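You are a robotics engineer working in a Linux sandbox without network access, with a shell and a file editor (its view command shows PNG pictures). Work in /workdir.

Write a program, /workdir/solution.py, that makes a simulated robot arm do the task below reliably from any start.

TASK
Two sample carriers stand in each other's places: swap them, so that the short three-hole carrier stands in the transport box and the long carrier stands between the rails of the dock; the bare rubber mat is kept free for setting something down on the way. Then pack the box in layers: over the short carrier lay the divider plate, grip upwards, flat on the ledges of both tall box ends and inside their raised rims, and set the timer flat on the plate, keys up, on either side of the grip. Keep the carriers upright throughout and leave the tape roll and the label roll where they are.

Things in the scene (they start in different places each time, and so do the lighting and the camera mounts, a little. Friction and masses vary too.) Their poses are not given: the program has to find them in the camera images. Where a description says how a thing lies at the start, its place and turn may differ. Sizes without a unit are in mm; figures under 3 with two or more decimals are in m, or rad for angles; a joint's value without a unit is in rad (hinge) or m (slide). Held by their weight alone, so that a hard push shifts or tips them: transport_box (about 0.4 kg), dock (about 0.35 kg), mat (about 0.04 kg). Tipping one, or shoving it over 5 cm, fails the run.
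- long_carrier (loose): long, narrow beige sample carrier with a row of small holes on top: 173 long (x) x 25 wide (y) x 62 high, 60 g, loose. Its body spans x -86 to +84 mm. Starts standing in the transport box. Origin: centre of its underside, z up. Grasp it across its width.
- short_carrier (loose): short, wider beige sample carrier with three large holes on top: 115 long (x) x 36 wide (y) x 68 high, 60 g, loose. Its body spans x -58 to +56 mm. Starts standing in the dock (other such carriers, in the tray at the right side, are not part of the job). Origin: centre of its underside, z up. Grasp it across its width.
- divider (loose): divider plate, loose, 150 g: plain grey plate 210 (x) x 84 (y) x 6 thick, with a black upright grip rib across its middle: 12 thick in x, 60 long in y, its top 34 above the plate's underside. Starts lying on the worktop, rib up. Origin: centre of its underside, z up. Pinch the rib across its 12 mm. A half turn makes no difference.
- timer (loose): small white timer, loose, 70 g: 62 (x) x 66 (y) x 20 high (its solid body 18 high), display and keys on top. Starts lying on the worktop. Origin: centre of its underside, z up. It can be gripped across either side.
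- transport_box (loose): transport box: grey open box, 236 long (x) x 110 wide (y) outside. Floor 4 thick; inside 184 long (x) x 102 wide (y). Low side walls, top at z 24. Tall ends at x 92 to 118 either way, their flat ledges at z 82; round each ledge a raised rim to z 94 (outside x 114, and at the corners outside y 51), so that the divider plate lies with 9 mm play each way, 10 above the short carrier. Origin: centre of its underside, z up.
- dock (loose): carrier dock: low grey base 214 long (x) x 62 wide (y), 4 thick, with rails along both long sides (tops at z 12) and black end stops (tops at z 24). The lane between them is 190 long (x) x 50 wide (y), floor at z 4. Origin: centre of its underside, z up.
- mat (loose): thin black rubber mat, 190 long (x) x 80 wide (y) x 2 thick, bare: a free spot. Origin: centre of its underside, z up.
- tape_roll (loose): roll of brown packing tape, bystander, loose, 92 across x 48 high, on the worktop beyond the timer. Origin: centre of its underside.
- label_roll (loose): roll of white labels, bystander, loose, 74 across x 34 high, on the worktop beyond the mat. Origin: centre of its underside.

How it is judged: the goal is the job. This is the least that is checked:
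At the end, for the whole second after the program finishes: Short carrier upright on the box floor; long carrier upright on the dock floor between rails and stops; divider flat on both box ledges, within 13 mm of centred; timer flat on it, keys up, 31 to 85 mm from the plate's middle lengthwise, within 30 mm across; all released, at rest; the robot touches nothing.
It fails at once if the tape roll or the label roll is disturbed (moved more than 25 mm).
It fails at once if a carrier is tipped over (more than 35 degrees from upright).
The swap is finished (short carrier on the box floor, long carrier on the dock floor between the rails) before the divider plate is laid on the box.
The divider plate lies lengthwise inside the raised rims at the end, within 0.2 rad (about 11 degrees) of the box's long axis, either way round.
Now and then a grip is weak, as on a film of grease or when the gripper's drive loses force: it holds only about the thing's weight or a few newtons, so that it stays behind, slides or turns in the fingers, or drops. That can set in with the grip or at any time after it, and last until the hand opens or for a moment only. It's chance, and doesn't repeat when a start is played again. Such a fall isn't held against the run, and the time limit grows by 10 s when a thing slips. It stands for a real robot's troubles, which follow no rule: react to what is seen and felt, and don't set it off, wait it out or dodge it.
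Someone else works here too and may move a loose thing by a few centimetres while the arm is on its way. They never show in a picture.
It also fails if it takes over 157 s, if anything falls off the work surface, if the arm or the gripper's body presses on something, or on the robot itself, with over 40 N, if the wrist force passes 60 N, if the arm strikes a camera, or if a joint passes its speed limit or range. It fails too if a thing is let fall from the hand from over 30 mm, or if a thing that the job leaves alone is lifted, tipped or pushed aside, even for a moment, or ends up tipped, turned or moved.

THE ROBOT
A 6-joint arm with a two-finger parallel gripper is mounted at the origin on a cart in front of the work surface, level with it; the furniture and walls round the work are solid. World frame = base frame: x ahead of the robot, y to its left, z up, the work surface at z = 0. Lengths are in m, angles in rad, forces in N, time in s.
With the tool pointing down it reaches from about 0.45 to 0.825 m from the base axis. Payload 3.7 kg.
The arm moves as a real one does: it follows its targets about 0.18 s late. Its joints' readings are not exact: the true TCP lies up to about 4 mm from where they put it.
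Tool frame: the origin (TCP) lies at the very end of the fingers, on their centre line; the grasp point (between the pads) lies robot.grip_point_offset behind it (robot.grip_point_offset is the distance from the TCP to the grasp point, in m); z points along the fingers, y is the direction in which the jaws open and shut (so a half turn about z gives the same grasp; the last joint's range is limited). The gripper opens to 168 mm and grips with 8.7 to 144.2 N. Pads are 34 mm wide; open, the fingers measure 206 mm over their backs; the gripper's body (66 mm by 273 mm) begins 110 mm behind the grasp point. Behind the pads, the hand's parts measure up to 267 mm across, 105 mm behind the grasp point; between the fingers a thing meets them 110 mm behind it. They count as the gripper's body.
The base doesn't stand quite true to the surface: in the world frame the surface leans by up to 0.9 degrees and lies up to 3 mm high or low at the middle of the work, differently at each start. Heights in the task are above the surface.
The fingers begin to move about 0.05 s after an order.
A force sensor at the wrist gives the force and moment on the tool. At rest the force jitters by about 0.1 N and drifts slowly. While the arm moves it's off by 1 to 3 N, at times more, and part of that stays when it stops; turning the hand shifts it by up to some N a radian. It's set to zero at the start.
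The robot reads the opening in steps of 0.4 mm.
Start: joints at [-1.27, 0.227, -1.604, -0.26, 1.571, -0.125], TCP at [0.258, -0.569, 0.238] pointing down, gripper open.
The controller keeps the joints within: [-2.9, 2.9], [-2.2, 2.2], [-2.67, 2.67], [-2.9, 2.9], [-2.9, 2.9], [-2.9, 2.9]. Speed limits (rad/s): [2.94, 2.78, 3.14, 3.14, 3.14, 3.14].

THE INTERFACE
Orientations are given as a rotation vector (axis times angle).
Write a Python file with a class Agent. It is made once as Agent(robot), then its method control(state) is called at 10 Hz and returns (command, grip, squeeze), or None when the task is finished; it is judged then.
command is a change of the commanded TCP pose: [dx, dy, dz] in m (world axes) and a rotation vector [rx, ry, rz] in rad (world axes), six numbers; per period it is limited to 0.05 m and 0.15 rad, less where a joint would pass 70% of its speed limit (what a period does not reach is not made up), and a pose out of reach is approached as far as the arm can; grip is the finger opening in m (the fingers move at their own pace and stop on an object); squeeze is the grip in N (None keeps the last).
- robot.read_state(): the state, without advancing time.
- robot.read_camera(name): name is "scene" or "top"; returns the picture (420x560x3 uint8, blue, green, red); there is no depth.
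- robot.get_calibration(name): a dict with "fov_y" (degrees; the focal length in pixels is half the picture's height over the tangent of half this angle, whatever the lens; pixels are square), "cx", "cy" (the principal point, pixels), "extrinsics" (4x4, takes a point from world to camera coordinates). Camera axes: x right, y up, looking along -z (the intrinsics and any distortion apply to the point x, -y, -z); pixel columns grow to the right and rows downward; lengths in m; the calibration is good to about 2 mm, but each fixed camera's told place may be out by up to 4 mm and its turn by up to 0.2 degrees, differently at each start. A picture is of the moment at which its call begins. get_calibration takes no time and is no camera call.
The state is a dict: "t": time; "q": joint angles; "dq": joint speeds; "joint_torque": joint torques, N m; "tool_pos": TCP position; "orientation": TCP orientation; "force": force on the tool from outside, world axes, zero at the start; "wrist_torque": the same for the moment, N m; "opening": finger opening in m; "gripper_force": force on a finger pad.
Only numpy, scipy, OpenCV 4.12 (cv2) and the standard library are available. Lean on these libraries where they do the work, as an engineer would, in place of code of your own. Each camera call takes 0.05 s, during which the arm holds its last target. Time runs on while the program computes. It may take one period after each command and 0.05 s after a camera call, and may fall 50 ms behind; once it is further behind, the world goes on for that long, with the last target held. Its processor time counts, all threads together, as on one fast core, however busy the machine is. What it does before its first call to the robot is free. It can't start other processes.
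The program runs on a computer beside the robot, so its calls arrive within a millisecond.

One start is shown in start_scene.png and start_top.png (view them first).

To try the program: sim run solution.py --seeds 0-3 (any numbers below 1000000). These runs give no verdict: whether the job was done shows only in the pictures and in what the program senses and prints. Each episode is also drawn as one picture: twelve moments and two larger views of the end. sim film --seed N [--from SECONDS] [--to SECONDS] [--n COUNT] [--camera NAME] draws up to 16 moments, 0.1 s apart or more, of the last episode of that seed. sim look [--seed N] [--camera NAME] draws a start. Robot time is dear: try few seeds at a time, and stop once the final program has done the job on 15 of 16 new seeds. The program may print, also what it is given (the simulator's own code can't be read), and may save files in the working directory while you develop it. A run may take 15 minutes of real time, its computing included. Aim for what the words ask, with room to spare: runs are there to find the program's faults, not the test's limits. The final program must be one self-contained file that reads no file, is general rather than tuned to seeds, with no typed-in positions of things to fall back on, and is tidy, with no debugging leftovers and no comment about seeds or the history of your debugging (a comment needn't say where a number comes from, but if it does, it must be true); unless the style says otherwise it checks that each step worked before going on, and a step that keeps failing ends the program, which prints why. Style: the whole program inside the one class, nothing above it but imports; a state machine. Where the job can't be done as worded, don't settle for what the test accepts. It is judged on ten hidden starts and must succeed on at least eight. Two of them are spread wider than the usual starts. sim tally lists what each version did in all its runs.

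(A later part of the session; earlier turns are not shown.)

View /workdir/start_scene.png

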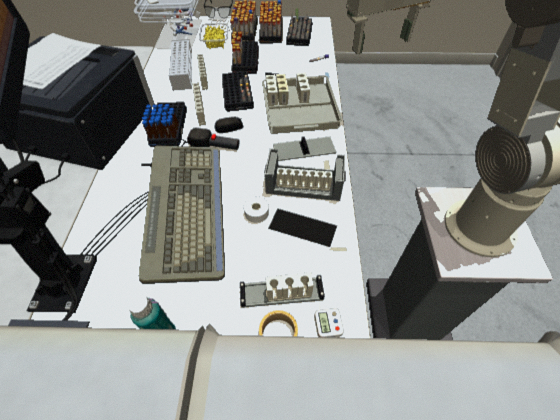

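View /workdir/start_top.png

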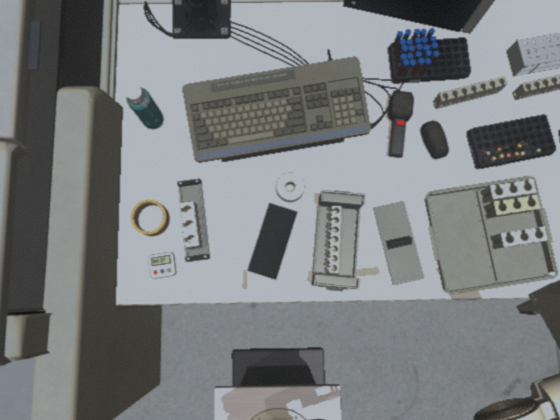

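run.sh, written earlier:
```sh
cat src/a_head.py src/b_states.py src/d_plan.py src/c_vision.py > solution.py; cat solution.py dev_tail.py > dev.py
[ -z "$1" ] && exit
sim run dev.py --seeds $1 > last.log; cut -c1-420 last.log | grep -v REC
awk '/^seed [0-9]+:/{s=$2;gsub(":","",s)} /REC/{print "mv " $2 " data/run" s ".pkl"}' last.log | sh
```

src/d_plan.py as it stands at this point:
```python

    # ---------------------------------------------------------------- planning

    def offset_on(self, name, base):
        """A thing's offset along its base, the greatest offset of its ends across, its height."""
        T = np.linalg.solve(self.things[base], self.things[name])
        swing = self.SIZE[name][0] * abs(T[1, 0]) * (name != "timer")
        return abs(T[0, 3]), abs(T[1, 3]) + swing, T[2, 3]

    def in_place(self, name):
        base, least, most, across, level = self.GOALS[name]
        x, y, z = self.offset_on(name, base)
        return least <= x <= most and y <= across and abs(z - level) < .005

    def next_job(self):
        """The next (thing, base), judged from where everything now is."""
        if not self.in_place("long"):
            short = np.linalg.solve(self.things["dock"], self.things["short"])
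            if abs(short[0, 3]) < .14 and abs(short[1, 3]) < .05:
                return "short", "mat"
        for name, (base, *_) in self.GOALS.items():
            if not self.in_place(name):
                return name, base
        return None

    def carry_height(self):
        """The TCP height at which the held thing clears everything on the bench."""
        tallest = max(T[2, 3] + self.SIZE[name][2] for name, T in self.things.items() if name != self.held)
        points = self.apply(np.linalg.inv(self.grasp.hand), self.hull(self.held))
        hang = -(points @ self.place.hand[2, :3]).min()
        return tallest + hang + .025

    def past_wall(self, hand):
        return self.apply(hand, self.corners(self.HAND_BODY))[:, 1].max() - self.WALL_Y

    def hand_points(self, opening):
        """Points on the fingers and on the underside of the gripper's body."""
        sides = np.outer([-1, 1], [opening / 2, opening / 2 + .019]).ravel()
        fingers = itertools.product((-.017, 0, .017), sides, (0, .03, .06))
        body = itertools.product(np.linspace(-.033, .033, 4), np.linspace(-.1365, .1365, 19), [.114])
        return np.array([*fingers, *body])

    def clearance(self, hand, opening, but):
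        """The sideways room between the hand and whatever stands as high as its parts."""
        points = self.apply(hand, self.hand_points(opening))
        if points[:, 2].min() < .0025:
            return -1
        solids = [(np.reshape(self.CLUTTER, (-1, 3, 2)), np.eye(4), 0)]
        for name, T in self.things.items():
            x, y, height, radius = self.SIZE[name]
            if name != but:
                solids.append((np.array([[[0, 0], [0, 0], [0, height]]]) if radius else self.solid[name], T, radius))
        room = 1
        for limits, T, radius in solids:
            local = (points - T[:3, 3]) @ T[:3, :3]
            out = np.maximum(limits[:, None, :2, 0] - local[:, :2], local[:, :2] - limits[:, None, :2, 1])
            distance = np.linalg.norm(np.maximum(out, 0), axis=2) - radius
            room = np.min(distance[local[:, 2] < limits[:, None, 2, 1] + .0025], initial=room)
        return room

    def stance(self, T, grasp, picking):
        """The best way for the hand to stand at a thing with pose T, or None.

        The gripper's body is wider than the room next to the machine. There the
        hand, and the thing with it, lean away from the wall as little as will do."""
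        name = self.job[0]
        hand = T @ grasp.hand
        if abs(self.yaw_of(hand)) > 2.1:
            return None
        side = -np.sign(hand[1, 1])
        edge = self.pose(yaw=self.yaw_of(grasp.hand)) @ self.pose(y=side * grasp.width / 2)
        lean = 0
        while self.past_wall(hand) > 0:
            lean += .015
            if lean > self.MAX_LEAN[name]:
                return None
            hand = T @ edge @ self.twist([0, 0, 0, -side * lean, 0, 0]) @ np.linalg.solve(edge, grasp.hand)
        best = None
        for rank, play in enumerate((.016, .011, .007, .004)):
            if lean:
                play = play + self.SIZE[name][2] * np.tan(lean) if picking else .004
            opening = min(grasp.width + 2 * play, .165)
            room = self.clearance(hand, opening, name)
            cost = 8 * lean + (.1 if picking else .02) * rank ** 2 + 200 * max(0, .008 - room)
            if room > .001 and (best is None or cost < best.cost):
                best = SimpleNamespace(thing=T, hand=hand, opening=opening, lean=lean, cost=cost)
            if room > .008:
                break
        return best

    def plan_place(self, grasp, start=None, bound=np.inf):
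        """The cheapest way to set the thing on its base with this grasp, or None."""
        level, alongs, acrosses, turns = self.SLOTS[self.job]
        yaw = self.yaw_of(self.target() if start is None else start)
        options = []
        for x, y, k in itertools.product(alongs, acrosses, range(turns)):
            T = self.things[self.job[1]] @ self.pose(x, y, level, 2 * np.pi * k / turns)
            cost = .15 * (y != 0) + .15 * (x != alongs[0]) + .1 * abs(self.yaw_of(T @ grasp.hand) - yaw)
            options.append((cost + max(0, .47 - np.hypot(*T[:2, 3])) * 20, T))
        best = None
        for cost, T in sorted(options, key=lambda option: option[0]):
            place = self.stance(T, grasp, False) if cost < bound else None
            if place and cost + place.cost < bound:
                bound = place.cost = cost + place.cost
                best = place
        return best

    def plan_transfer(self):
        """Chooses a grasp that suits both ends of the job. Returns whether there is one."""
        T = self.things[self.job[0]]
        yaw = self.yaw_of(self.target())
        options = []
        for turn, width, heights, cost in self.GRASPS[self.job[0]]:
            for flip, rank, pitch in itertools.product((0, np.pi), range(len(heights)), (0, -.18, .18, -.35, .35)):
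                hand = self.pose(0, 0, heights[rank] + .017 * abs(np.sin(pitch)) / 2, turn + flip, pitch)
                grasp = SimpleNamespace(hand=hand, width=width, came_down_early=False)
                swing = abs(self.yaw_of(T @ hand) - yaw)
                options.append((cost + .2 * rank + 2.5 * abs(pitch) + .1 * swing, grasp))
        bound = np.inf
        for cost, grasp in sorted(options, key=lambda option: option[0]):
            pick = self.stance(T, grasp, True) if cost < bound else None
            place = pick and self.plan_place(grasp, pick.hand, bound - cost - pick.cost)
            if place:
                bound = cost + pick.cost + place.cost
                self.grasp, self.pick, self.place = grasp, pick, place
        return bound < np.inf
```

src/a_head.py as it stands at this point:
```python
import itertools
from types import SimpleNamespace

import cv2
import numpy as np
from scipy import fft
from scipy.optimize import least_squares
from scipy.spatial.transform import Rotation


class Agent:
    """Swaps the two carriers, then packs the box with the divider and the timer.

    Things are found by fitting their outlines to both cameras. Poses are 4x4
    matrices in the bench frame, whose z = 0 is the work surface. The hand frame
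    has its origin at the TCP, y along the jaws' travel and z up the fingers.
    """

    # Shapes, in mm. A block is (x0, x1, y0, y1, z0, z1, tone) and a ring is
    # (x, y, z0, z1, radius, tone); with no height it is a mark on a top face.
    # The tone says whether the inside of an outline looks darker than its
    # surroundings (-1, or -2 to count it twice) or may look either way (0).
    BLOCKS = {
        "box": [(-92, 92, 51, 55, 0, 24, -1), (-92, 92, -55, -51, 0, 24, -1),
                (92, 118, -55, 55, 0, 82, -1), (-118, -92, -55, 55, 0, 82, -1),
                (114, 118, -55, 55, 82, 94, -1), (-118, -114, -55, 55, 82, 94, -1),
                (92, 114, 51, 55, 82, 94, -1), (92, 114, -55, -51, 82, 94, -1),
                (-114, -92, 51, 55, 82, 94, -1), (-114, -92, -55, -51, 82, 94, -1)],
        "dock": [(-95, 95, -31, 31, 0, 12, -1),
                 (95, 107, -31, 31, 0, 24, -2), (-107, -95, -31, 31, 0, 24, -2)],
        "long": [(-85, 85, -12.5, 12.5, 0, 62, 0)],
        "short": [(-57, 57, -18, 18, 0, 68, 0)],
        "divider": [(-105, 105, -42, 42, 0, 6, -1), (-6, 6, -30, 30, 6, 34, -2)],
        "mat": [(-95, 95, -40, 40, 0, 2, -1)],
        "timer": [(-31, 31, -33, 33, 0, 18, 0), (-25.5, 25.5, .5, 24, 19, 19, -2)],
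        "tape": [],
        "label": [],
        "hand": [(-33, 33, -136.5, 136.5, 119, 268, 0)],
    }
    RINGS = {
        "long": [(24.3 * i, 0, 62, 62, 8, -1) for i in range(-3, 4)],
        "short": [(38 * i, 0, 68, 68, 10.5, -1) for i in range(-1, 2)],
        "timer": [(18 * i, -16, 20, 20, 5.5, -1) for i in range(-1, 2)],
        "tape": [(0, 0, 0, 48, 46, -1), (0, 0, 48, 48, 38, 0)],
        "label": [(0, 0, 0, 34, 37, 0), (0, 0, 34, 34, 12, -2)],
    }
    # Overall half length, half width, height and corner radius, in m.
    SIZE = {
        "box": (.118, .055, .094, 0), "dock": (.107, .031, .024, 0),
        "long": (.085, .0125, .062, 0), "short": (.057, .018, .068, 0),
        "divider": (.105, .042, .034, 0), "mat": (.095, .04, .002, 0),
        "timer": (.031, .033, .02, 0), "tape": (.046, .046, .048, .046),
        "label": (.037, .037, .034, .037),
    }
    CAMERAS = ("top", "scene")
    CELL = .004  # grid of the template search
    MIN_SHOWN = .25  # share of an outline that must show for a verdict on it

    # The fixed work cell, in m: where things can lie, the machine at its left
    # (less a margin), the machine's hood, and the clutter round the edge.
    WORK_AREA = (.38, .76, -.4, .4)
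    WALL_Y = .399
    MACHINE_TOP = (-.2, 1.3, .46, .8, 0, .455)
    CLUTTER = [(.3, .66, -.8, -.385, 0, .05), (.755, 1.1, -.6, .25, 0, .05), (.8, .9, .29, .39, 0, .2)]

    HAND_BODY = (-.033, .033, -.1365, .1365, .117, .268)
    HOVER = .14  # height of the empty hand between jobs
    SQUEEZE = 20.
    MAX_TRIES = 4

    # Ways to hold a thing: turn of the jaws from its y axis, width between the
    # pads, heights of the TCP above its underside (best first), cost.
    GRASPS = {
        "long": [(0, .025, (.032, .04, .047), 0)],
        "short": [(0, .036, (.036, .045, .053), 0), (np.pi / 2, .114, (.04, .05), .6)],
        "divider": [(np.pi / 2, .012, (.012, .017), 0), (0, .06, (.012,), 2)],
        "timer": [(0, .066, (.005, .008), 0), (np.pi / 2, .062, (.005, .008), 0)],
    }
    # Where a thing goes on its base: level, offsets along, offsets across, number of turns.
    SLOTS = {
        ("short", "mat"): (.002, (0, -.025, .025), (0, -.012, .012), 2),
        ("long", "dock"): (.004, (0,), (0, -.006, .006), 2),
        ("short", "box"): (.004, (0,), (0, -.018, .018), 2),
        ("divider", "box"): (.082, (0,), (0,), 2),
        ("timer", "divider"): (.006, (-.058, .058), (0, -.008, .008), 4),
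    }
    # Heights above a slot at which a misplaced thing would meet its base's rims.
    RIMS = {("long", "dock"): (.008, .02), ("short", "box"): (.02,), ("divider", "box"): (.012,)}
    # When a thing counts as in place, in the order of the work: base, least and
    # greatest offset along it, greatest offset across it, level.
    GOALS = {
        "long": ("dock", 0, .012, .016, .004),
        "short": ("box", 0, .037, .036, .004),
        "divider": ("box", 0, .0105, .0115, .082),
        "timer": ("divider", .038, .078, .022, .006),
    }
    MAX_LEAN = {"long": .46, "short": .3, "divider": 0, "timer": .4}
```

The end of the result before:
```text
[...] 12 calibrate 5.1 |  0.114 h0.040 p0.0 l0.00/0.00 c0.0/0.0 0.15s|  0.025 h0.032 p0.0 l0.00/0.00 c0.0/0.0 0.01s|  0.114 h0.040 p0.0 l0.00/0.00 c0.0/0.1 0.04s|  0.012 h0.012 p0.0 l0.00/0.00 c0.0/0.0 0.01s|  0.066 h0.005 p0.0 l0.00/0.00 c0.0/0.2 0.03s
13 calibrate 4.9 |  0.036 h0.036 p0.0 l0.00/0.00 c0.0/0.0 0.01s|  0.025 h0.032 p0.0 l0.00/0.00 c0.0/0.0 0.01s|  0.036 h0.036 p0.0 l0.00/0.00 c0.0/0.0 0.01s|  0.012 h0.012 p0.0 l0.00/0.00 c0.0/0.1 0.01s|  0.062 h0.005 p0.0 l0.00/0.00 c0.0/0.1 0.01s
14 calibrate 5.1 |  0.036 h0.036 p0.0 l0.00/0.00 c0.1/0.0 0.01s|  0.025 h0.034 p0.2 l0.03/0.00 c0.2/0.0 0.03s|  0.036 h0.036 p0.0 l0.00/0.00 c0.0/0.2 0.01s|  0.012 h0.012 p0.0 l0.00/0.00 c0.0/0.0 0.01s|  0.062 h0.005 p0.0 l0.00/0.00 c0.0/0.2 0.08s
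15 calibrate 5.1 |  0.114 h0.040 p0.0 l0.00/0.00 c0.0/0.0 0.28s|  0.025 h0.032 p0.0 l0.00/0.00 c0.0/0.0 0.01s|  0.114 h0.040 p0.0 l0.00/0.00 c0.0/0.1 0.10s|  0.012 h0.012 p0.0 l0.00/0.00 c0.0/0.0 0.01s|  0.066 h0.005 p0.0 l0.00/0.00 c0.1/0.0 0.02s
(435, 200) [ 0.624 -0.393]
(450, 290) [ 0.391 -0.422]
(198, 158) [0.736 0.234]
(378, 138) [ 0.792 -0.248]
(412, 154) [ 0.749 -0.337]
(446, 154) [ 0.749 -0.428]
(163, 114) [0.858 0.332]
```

```bash
cd /workdir; sed -i 's/cost = 8 \* lean/cost = 16 * lean/' src/d_plan.py; sed -i 's/(.755, 1.1, -.6, .25, 0, .05)/(.74, 1.1, -.6, .25, 0, .05)/' src/a_head.py; time sh run.sh 3,0
```

```text
seed 3: ran (79.32 s, 10.22 s of it while the program computed)
  peaks (forces smoothed over 0.04 s; joint_speed as a share of its limit): {'wrist_N': 19.54, 'joint_speed': 0.56}
  printed:
      cal [0.1, 0.1, -0.6, 0.1, 0.0, 0.1, -0.7, -1.0, -0.7, -0.3, 0.5, -0.0, -0.1, -0.1, -0.8] {'mat': (0.56, -0.297, 0.39, 0.94), 'divider': (0.5, -0.174, 2.88, 0.89), 'box': (0.54, 0.197, 0.02, 0.7), 'dock': (0.6, -0.08, 3.04, 0.75), 'timer': (0.5, 0.054, -1.55, 0.75), 'tape': (0.63, 0.045, -0.0, 0.83), 'label': (0.69, -0.237, -0.0, 0.72), 'long': (0.54, 0.19, 0.03, 0.67), 'short': (0.6, -0.078, 3.06, 0.6)}
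        7.5 track short ok False old 0.30 new 0.30 ref 0.60 shown 0.56 moved 0.0
      7.5 step_back
        11.5 track short ok False old 0.33 new 0.33 ref 0.60 shown 0.58 moved 0.0
      11.5 grip ('short', 'mat') w 0.036 h 0.036 pitch 0.00 open 0.068 lean 0.00/0.00 cost 0.00/0.05
        22.1 lower touched True dz -1.3
     23.3 s: set the short down on the mat
        25.9 track short ok True old 0.57 new 0.64 ref 0.60 shown 1.14 moved 3.9
      25.9 grip ('long', 'dock') w 0.025 h 0.032 pitch 0.00 open 0.057 lean 0.00/0.00 cost 0.00/0.01
        37.3 lower touched True dz -0.9
        38.5 track label ok True old 0.42 new 0.52 ref 0.72 shown 0.31 moved 3.3
        38.5 track long ok False old 0.25 new 0.25 ref 0.67 shown 0.60 moved 0.0
     38.5 s: set the long down on the dock
        40.3 track long ok True old 0.42 new 0.61 ref 0.67 shown 1.43 moved 3.2
      40.3 grip ('short', 'box') w 0.036 h 0.036 pitch 0.00 open 0.068 lean 0.00/0.00 cost 0.00/0.04
        51.7 lower touched True dz 2.0
     52.8 s: set the short down on the box
      55.2 grip ('divider', 'box') w 0.012 h 0.012 pitch 0.00 open 0.044 lean 0.00/0.00 cost 0.00/0.03
        66.1 lower touched True dz 2.0
        67.0 track divider ok False old 0.10 new 0.10 ref 0.89 shown 1.15 moved 0.0
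     67.0 s: set the divider down on the box
        68.6 track divider ok False old 0.44 new 0.44 ref 0.89 shown 1.62 moved 0.0
      68.6 step_back
        70.6 track divider ok False old 0.33 new 0.33 ref 0.89 shown 1.76 moved 0.0
     70.6 s: cannot see the divider
      70.6 step_back
        72.1 track divider ok False old 0.34 new 0.34 ref 0.89 shown 1.76 moved 0.0
     72.1 s: cannot see the divider
      72.1 step_back
        73.5 track divider ok False old 0.33 new 0.33 ref 0.89 shown 1.76 moved 0.0
     73.5 s: cannot see the divider
      73.5 step_back
        75.2 track divider ok False old 0.34 new 0.34 ref 0.89 shown 1.76 moved 0.0
     75.2 s: cannot see the divider
      75.2 step_back
        76.9 track divider ok False old 0.33 new 0.33 ref 0.89 shown 1.76 moved 0.0
     76.9 s: giving up: cannot see the divider
      end {'long': [1.4, 2.9, 4.0], 'short': [1.1, 0.6, 4.0], 'divider': [0.0, 0.0, 82.0], 'timer': [37.3, 142.8, -82.0]}
seed 0: ran (97.85 s, 12.45 s of it while the program computed)
  peaks (forces smoothed over 0.04 s; joint_speed as a share of its limit): {'wrist_N': 47.71, 'joint_speed': 0.49}
  printed:
      cal [-0.3, 0.6, -0.5, 0.9, 0.4, -0.1, 0.7, -0.8, -0.8, -0.2, -0.6, 0.1, 0.7, 0.1, -0.2] {'mat': (0.53, -0.005, 2.91, 0.94), 'divider': (0.54, 0.142, 0.61, 0.86), 'box': (0.53, -0.164, 2.99, 0.64), 'dock': (0.57, 0.298, -3.08, 0.73), 'timer': (0.53, -0.301, -1.6, 0.78), 'tape': (0.66, -0.306, -0.0, 0.78), 'label': (0.68, -0.042, 0.0, 0.61), 'long': (0.53, -0.158, 2.99, 0.63), 'short': (0.59, 0.302, -3.06, 0.47)}
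        8.0 track short ok True old 0.25 new 0.47 ref 0.47 shown 1.23 moved 5.4
      8.0 grip ('short', 'mat') w 0.114 h 0.040 pitch 0.00 open 0.146 lean 0.00/0.00 cost 0.00/0.03
        IN HAND [-0.     0.     0.004] 0.0
        18.4 lower touched True dz 1.6
     19.6 s: set the short down on the mat
      22.5 grip ('long', 'dock') w 0.025 h 0.032 pitch 0.00 open 0.057 lean 0.00/0.20 cost 0.00/3.29
        34.1 lower touched True dz 3.0
     36.5 s: set the long down on the dock
      38.4 grip ('short', 'box') w 0.036 h 0.036 pitch 0.00 open 0.068 lean 0.00/0.00 cost 0.00/0.01
        IN HAND [-0.003  0.     0.004] 0.0
        48.8 lower touched True dz 2.9
     50.0 s: set the short down on the box
        52.1 track short ok True old 0.46 new 0.55 ref 0.47 shown 1.00 moved 5.2
      52.1 grip ('divider', 'box') w 0.012 h 0.012 pitch 0.00 open 0.044 lean 0.00/0.00 cost 0.00/0.08
        IN HAND [ 0.033 -0.    -0.004] -0.34
        58.6 track short ok True old 0.34 new 0.48 ref 0.47 shown 0.96 moved 5.7
        61.3 lower touched True dz 26.3
     61.7 s: the divider touched down 26 mm early
      61.7 step_back
        IN HAND [-0.024  0.    -0.008] -0.14
        63.4 track short ok True old 0.35 new 0.56 ref 0.47 shown 1.96 moved 5.4
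        65.5 track short ok False old 0.24 new 0.24 ref 0.47 shown 0.53 moved 0.0
        69.9 lower touched True dz 5.3
        70.7 track divider ok False old 0.28 new 0.28 ref 0.86 shown 1.00 moved 0.0
     70.7 s: set the divider down on the box
        72.3 track divider ok False old 0.10 new 0.10 ref 0.86 shown 1.74 moved 0.0
      72.3 step_back
        74.2 track divider ok False old 0.12 new 0.12 ref 0.86 shown 1.74 moved 0.0
     74.2 s: cannot see the divider
      74.2 step_back
        75.5 track divider ok False old 0.13 new 0.13 ref 0.86 shown 1.74 moved 0.0
     75.5 s: cannot see the divider
      75.5 step_back
        77.1 track divider ok False old 0.13 new 0.13 ref 0.86 shown 1.74 moved 0.0
        81.0 track divider ok False old 0.43 new 0.43 ref 0.86 shown 0.88 moved 0.0
        81.0 track label ok True old 0.54 new 0.62 ref 0.61 shown 0.96 moved 3.6
        81.0 track short ok False old -0.00 new -0.00 ref 0.47 shown 1.05 moved 0.0
      81.0 step_back
        83.1 track divider ok True old 0.49 new 0.52 ref 0.86 shown 1.76 moved 5.4
        83.1 track box ok False old 0.38 new 0.38 ref 0.64 shown 1.63 moved 0.0
        83.1 track short ok False old 0.07 new 0.07 ref 0.47 shown 1.96 moved 0.0
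        85.2 track divider ok False old 0.46 new 0.46 ref 0.86 shown 0.88 moved 0.0
        85.2 track short ok False old 0.01 new 0.01 ref 0.47 shown 1.05 moved 0.0
      85.2 grip ('divider', 'box') w 0.012 h 0.012 pitch 0.00 open 0.044 lean 0.00/0.00 cost 0.00/0.01
     90.4 s: no firm grip on the divider
      90.4 step_back
        92.1 track divider ok False old 0.48 new 0.48 ref 0.86 shown 1.76 moved 0.0
        92.1 track box ok False old 0.38 new 0.38 ref 0.64 shown 1.63 moved 0.0
        92.1 track short ok False old 0.06 new 0.06 ref 0.47 shown 1.96 moved 0.0
     92.1 s: cannot see the divider
      92.1 step_back
        93.7 track divider ok False old 0.51 new 0.51 ref 0.86 shown 1.76 moved 0.0
        93.7 track short ok False old 0.06 new 0.06 ref 0.47 shown 1.96 moved 0.0
     93.7 s: cannot see the divider
      93.7 step_back
        95.3 track divider ok False old 0.51 new 0.51 ref 0.86 shown 1.76 moved 0.0
        95.3 track box ok False old 0.38 new 0.38 ref 0.64 shown 1.63 moved 0.0
        95.3 track short ok False old 0.07 new 0.07 ref 0.47 shown 1.96 moved 0.0
     95.3 s: giving up: cannot see the divider
      end {'long': [0.3, 4.8, 4.0], 'short': [2.9, 3.4, 4.0], 'divider': [11.6, 167.1, 2.0], 'timer': [51.5, 291.8, -2.0]}
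seed 0 drawn, picture: /workdir/pics/film_37_0.png
seed 3 drawn, picture: /workdir/pics/film_37_3.png
2 run

real	4m47.618s
user	0m0.117s
sys	0m0.073s
```

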